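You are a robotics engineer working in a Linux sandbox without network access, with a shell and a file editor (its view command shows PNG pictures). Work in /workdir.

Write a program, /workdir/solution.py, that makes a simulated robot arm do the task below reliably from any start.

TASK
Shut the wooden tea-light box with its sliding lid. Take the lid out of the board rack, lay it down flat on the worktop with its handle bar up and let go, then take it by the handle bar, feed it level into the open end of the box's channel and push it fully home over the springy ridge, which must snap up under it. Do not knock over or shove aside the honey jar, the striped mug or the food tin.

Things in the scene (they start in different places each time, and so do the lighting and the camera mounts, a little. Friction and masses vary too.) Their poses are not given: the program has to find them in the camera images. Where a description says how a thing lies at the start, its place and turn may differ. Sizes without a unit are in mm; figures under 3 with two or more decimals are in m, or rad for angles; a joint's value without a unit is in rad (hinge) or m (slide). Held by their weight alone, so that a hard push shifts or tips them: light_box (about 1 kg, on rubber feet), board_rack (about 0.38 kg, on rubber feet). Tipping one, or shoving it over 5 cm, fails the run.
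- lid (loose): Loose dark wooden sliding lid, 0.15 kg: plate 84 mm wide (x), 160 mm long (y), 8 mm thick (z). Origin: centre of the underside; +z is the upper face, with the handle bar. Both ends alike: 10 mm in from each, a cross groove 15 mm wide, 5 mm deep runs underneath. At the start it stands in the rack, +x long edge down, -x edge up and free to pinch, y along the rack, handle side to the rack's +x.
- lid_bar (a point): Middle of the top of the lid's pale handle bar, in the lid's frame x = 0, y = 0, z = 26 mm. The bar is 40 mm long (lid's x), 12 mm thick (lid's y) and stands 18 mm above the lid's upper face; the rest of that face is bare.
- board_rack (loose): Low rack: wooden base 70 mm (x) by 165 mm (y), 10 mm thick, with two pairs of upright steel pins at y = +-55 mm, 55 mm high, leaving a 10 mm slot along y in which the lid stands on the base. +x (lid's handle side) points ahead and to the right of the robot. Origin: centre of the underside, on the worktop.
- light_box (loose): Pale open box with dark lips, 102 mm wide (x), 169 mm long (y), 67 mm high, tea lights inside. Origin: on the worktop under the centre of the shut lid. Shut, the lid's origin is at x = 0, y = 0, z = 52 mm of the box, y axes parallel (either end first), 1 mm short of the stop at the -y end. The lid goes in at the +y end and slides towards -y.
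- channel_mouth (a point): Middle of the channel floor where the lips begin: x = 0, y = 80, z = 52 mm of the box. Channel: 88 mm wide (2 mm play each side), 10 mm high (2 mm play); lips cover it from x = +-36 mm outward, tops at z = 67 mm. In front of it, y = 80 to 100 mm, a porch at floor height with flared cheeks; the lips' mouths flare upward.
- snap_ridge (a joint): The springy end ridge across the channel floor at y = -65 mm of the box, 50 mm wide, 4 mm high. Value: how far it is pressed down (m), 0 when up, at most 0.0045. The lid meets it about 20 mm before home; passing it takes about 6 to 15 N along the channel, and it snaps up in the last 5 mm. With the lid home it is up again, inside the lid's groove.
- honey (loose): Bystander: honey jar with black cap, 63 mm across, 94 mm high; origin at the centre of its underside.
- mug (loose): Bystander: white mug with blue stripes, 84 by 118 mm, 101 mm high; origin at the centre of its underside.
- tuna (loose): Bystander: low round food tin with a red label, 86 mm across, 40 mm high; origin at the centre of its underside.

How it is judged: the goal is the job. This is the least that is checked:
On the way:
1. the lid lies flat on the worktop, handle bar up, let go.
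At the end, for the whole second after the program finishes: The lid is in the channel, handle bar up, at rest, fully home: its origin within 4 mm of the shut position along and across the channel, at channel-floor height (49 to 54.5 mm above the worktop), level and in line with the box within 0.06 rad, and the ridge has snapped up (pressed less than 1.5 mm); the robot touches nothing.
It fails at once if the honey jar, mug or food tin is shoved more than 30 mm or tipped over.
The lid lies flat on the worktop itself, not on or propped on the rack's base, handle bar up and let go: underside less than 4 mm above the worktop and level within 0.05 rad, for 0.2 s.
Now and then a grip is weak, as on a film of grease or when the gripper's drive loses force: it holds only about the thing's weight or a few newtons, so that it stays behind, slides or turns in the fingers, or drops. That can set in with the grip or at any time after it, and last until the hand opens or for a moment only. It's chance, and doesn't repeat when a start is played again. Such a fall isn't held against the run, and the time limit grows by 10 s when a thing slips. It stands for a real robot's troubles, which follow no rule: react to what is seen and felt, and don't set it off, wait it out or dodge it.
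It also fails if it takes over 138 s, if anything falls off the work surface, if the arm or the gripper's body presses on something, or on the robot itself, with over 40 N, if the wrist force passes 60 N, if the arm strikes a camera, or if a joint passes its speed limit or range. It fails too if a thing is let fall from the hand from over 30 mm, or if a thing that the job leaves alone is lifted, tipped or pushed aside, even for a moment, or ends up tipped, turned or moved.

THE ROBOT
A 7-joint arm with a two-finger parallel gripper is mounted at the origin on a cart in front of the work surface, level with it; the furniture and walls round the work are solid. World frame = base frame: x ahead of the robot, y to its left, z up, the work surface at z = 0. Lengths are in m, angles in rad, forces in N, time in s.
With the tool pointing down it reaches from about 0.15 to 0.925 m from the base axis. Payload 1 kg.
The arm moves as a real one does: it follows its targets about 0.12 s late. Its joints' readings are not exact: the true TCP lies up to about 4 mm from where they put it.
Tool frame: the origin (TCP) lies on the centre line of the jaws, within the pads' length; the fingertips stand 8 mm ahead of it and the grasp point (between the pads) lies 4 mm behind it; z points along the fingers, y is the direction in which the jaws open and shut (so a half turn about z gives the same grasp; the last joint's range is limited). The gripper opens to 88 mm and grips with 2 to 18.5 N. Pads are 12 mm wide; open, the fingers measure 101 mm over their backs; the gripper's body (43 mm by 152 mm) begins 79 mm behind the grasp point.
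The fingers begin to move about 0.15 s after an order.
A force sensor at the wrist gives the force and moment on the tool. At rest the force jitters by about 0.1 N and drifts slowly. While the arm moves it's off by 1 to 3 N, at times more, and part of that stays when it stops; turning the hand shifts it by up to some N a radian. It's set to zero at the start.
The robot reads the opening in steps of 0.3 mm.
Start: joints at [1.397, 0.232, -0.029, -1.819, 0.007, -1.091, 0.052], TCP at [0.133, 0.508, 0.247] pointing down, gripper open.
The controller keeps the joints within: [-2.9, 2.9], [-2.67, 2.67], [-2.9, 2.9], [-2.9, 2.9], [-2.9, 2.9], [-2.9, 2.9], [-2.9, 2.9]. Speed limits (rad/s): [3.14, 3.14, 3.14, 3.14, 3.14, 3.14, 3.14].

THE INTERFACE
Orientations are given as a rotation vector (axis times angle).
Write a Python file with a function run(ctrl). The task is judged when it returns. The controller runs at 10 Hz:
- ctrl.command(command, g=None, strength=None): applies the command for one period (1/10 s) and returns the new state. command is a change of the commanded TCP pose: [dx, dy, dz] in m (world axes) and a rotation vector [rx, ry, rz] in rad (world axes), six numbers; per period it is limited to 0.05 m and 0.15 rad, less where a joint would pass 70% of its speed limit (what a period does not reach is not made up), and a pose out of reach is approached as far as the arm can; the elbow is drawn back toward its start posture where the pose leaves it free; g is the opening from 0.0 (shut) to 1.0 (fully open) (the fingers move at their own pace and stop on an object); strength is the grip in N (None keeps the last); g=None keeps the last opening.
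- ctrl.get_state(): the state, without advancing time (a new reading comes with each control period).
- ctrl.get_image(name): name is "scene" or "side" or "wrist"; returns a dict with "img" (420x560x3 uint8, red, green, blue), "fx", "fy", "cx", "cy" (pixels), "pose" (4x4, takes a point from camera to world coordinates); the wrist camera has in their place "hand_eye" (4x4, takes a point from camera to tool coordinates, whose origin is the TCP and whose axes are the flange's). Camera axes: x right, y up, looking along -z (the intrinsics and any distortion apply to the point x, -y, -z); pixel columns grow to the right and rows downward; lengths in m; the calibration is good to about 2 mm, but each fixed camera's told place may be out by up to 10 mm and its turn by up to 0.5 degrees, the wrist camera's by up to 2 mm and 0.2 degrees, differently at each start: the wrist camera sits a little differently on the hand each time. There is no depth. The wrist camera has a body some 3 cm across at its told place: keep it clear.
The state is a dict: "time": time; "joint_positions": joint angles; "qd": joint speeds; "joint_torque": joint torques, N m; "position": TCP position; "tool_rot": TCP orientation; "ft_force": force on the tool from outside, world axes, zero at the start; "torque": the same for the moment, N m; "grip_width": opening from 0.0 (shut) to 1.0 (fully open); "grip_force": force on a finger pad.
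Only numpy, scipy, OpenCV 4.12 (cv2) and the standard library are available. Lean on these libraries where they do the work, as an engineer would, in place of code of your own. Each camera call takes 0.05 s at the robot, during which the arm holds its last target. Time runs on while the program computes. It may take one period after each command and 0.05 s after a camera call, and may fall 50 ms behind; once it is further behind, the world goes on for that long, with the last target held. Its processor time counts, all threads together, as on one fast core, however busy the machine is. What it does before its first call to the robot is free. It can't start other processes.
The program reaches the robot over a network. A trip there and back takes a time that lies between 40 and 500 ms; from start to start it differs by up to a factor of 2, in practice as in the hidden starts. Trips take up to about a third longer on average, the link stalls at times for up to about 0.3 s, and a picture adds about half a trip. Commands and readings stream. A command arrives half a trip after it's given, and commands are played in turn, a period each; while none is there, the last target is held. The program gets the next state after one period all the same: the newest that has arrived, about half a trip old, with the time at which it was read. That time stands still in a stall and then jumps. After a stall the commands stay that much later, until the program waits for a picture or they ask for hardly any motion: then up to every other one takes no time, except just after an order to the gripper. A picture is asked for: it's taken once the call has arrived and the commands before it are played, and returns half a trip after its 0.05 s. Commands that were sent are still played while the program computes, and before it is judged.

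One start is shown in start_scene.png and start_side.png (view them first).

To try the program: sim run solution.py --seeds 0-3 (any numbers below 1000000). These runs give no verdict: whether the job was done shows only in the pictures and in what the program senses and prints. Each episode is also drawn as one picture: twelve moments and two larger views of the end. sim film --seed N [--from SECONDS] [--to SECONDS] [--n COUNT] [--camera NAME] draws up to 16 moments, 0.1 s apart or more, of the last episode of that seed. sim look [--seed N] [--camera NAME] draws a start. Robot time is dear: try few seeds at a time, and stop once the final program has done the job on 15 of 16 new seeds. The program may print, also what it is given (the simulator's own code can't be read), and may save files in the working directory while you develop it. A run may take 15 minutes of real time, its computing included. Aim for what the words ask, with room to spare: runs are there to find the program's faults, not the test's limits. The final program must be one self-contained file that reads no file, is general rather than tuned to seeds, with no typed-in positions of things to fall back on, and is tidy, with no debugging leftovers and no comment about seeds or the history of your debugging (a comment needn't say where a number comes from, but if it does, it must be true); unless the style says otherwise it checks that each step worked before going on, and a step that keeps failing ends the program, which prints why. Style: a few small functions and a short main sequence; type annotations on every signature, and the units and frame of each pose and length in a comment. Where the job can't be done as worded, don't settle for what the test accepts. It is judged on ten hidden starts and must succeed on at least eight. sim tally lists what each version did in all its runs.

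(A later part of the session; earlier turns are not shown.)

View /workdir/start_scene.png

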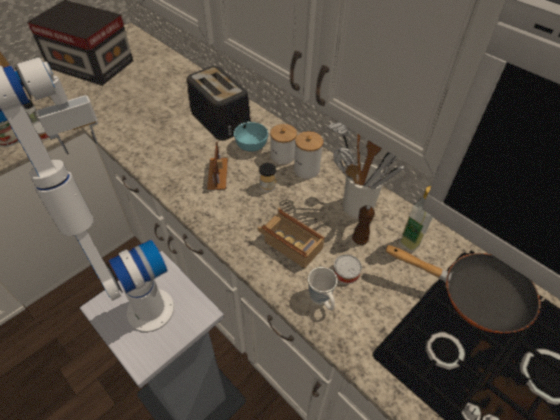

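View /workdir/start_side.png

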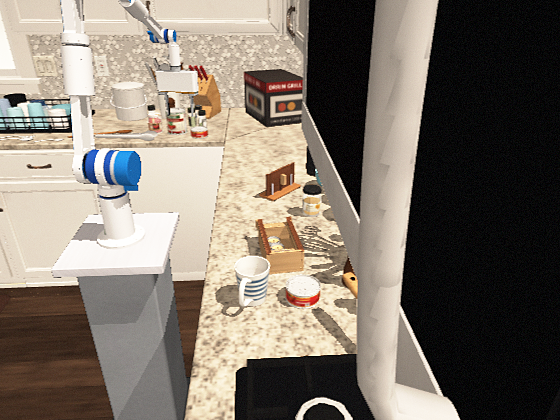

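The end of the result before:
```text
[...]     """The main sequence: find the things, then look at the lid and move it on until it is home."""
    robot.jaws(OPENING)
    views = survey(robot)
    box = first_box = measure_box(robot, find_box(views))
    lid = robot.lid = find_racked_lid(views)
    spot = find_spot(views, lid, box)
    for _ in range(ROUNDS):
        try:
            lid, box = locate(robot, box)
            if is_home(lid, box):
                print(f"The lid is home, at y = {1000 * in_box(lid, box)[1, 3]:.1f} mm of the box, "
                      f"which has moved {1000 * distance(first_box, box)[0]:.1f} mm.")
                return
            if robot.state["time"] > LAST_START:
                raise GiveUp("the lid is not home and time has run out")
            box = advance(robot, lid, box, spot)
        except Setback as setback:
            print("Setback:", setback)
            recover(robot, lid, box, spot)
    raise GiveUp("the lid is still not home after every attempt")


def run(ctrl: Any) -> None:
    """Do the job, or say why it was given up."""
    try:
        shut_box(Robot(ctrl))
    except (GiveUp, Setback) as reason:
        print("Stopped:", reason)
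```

```bash
cd /workdir && python3 -c "
import cv2,numpy as np
ims=[cv2.imread(f'pics/film_36_{s}.png')[-450:] for s in range(1000,1008)]
cv2.imwrite('dev/e1.png',np.vstack(ims[:4]));cv2.imwrite('dev/e2.png',np.vstack(ims[4:]))"
```

View /workdir/dev/e1.png

View /workdir/dev/e2.png

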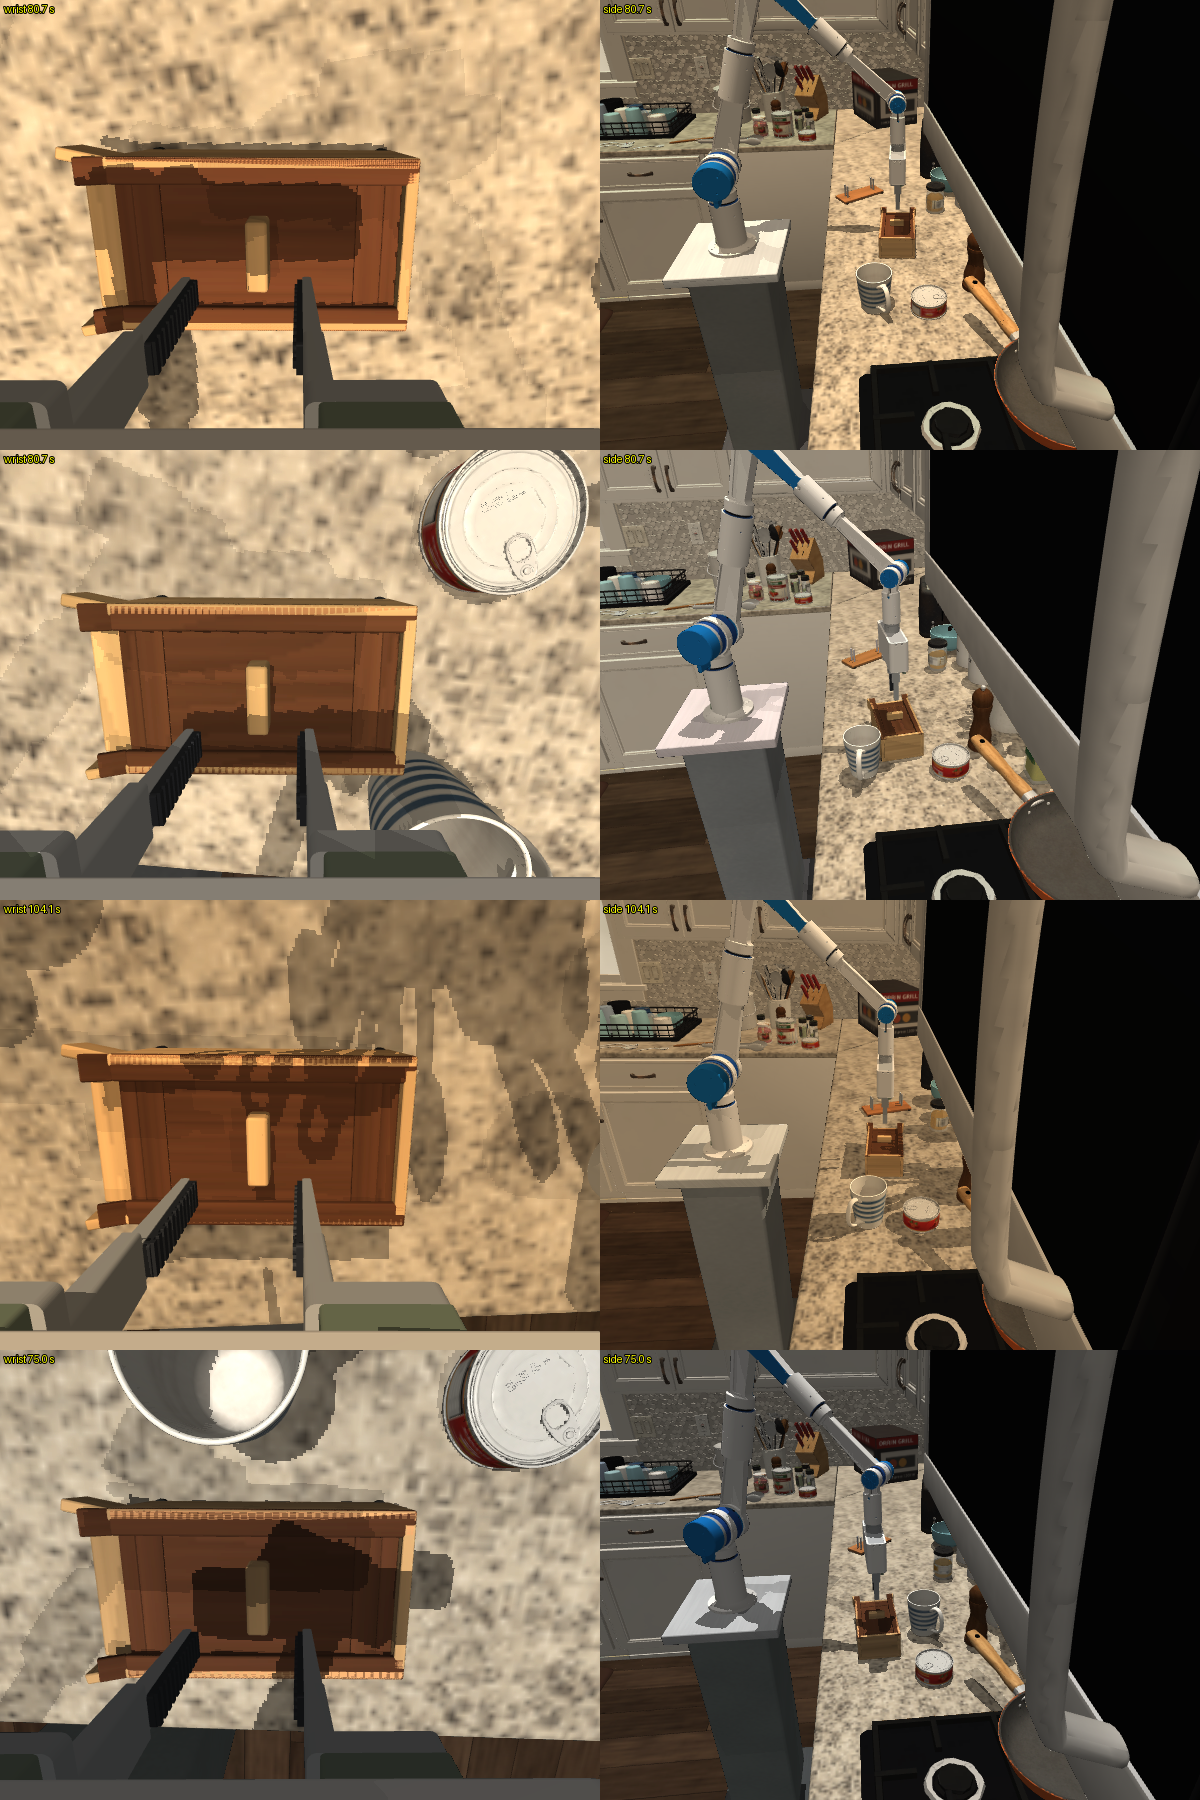

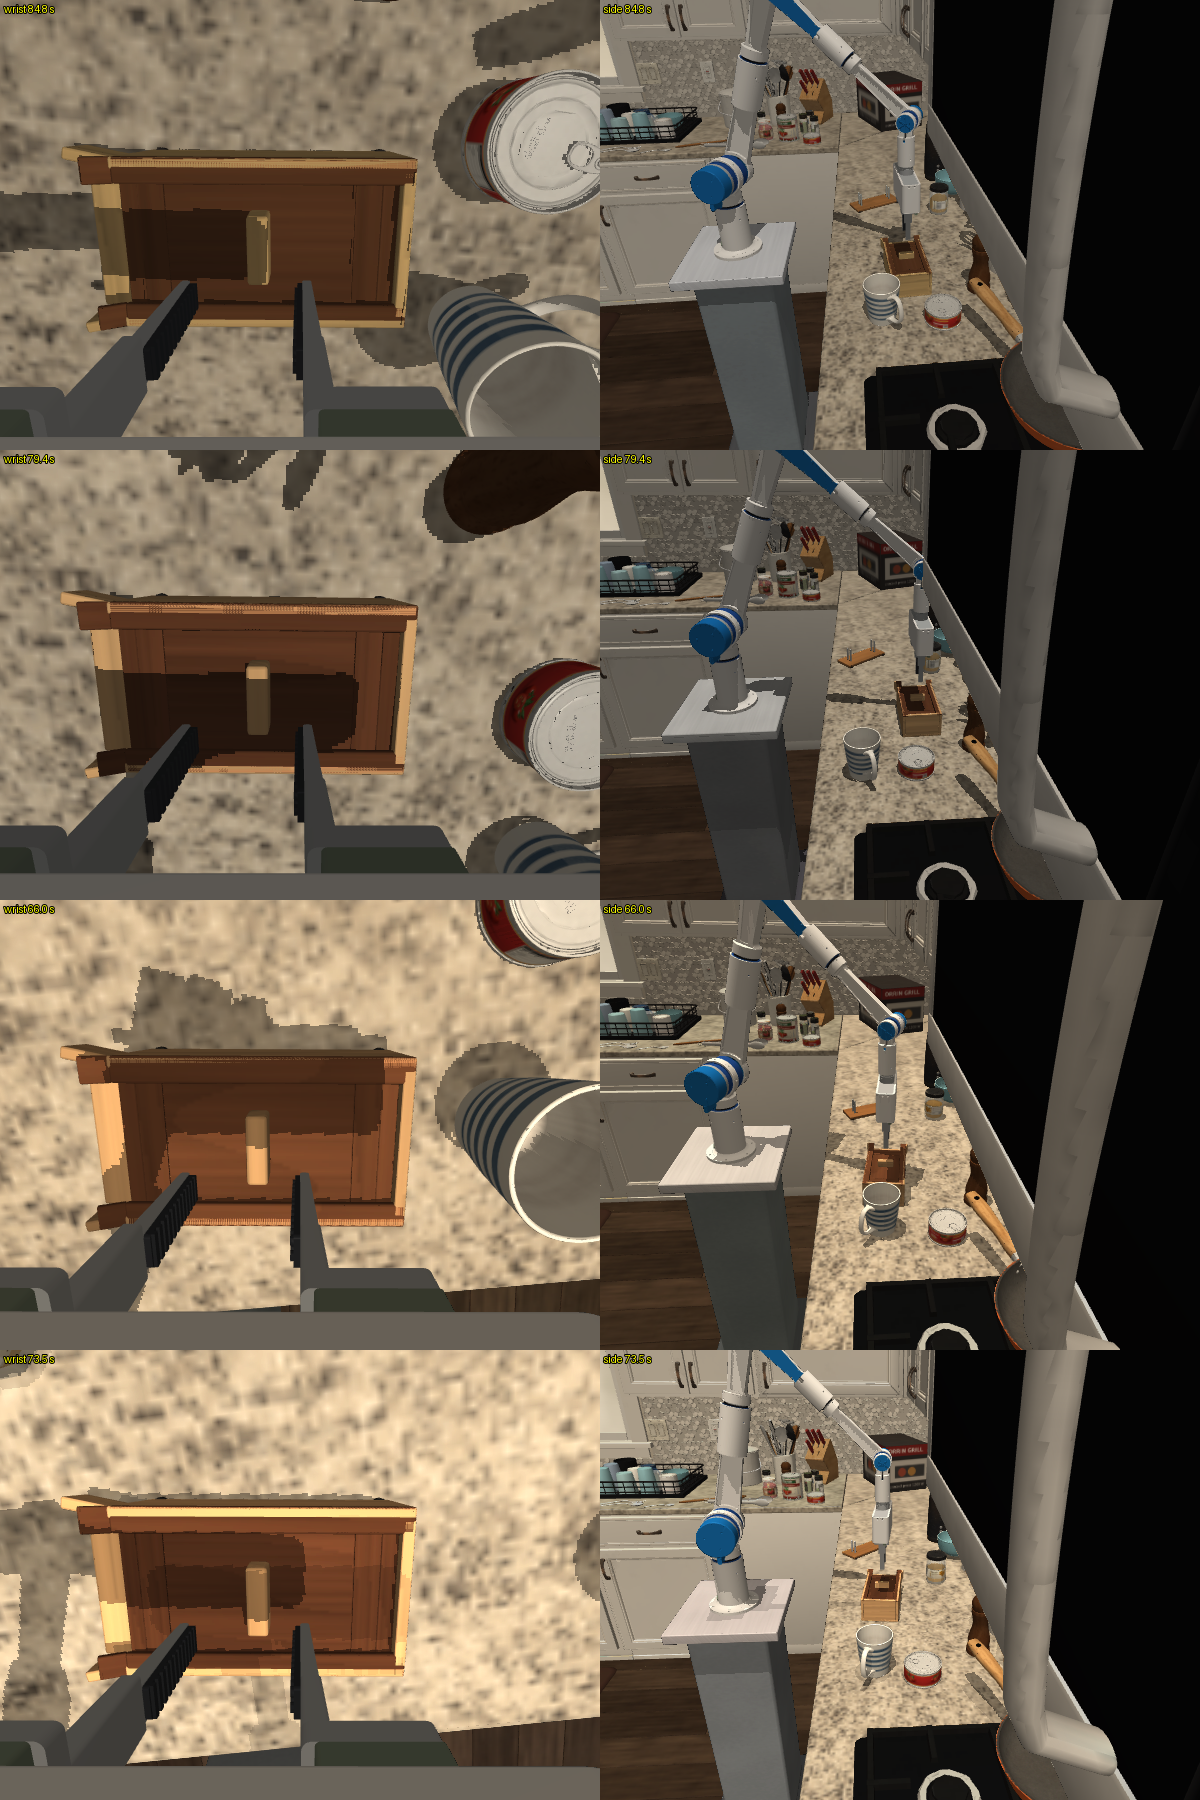

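```bash
cd /workdir && sim run solution.py --seeds 1008-1011 2>&1 | tail -40
```

```text
seed 1008: ran (76.37 s, 1.12 s of it while the program computed)
  peaks (forces smoothed over 0.04 s; joint_speed as a share of its limit): {'wrist_N': 25.25, 'joint_speed': 0.68}
  printed:
    The lid is home, at y = -1.1 mm of the box, which has moved 1.5 mm.
seed 1009: ran (79.78 s, 1.06 s of it while the program computed)
  peaks (forces smoothed over 0.04 s; joint_speed as a share of its limit): {'wrist_N': 21.11, 'joint_speed': 0.49}
  printed:
    The lid is home, at y = -1.6 mm of the box, which has moved 0.5 mm.
seed 1010: ran (74.05 s, 1.09 s of it while the program computed)
  peaks (forces smoothed over 0.04 s; joint_speed as a share of its limit): {'wrist_N': 20.97, 'joint_speed': 0.49}
  printed:
    The lid is home, at y = -1.8 mm of the box, which has moved 0.5 mm.
seed 1011: ran (75.34 s, 1.13 s of it while the program computed)
  peaks (forces smoothed over 0.04 s; joint_speed as a share of its limit): {'wrist_N': 22.39, 'joint_speed': 0.55}
  printed:
    The lid is home, at y = -1.7 mm of the box, which has moved 0.8 mm.
seed 1008 drawn, picture: /workdir/pics/film_40_1008.png
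seed 1009 drawn, picture: /workdir/pics/film_40_1009.png
seed 1010 drawn, picture: /workdir/pics/film_40_1010.png
seed 1011 drawn, picture: /workdir/pics/film_40_1011.png
4 run
```

```bash
cd /workdir && sim run solution.py --seeds 1012-1015 2>&1 | tail -40; sim tally | tail -2
```

```text
seed 1012: ran (72.04 s, 1.15 s of it while the program computed)
  peaks (forces smoothed over 0.04 s; joint_speed as a share of its limit): {'wrist_N': 23.45, 'joint_speed': 0.49}
  printed:
    The lid is home, at y = -1.1 mm of the box, which has moved 0.9 mm.
seed 1013: ran (75.95 s, 1.2 s of it while the program computed)
  peaks (forces smoothed over 0.04 s; joint_speed as a share of its limit): {'wrist_N': 26.32, 'joint_speed': 0.47}
  printed:
    Setback: the lid slipped out of the jaws
    The lid is home, at y = -1.7 mm of the box, which has moved 5.3 mm.
seed 1014: ran (71.1 s, 1.12 s of it while the program computed)
  peaks (forces smoothed over 0.04 s; joint_speed as a share of its limit): {'wrist_N': 27.12, 'joint_speed': 0.49}
  printed:
    The lid is home, at y = -1.2 mm of the box, which has moved 0.6 mm.
seed 1015: ran (72.18 s, 1.07 s of it while the program computed)
  peaks (forces smoothed over 0.04 s; joint_speed as a share of its limit): {'wrist_N': 24.01, 'joint_speed': 0.51}
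  printed:
    The lid is home, at y = -1.1 mm of the box, which has moved 0.7 mm.
seed 1012 drawn, picture: /workdir/pics/film_44_1012.png
seed 1013 drawn, picture: /workdir/pics/film_44_1013.png
seed 1014 drawn, picture: /workdir/pics/film_44_1014.png
seed 1015 drawn, picture: /workdir/pics/film_44_1015.png
4 run
version 15, dev/w.py: 1 runs, on seeds 6; peak wrist force 20 N, highest fall 10 mm, largest shift of a thing to be left alone 0 mm
version 16, solution.py as it stands: 16 runs, on seeds 1000-1015; peak wrist force 29 N, highest fall 1 mm, largest shift of a thing to be left alone 47 mm
```

View /workdir/pics/film_44_1013.png

```bash
cd /workdir && sim --help; sim tally --help; python3 -c "
import cv2,numpy as np,glob
ims=[cv2.imread(glob.glob(f'pics/film_*_{s}.png')[0])[-450:] for s in range(1008,1016)]
cv2.imwrite('dev/e1.png',np.vstack(ims[:4]));cv2.imwrite('dev/e2.png',np.vstack(ims[4:]))"
```

View /workdir/dev/e1.png

View /workdir/dev/e2.png

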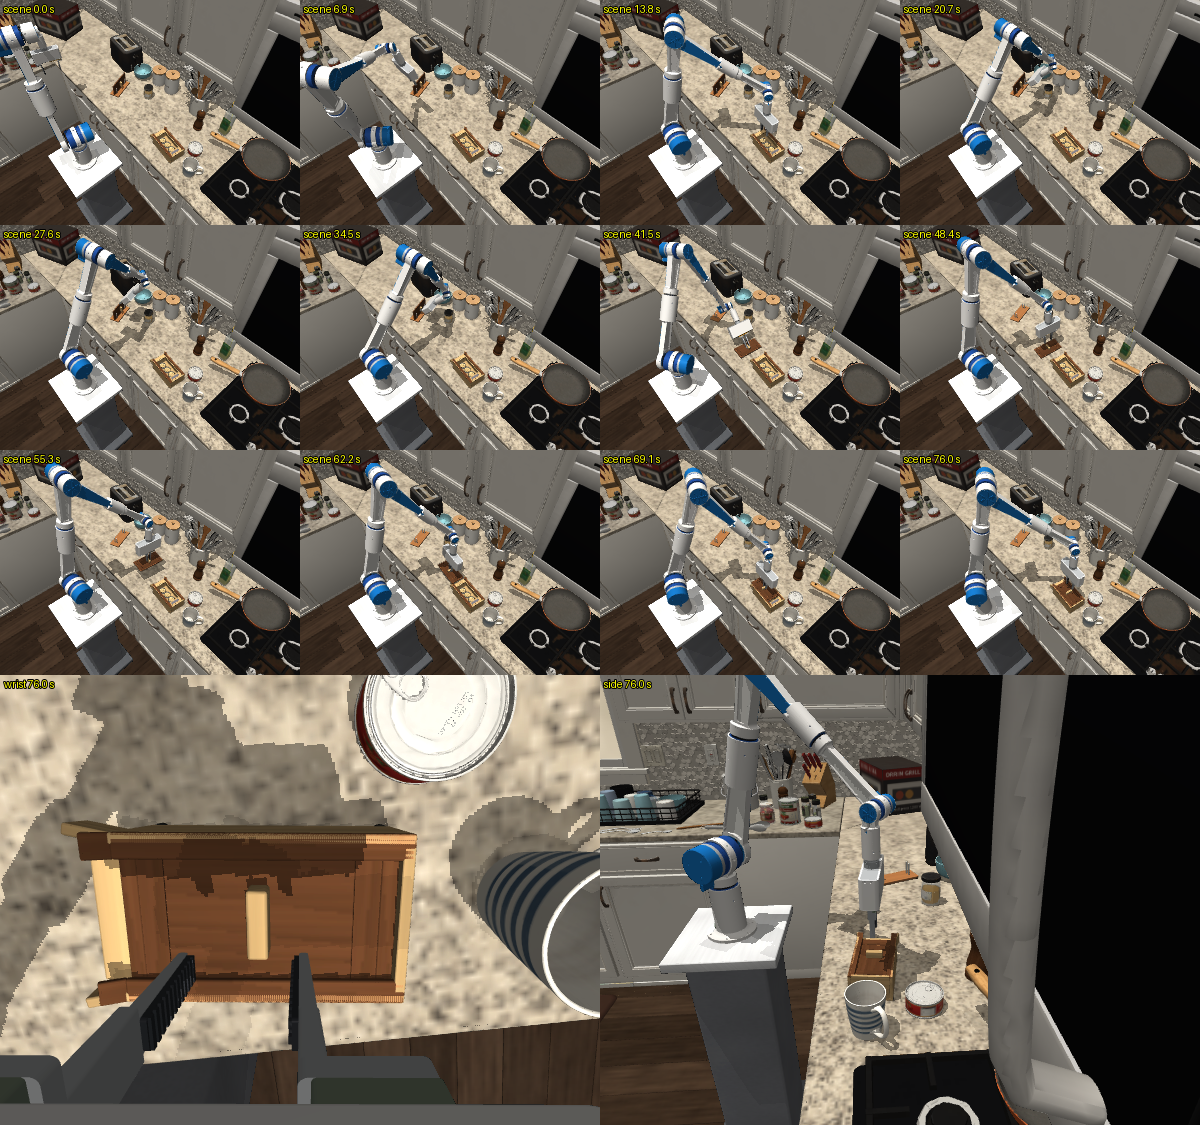

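```text
usage: sim [-h] {run,look,film,tally} ...

positional arguments:
  {run,look,film,tally}

options:
  -h, --help            show this help message and exit
usage: sim tally [-h] [program]

positional arguments:
  program

options:
  -h, --help  show this help message and exit
```

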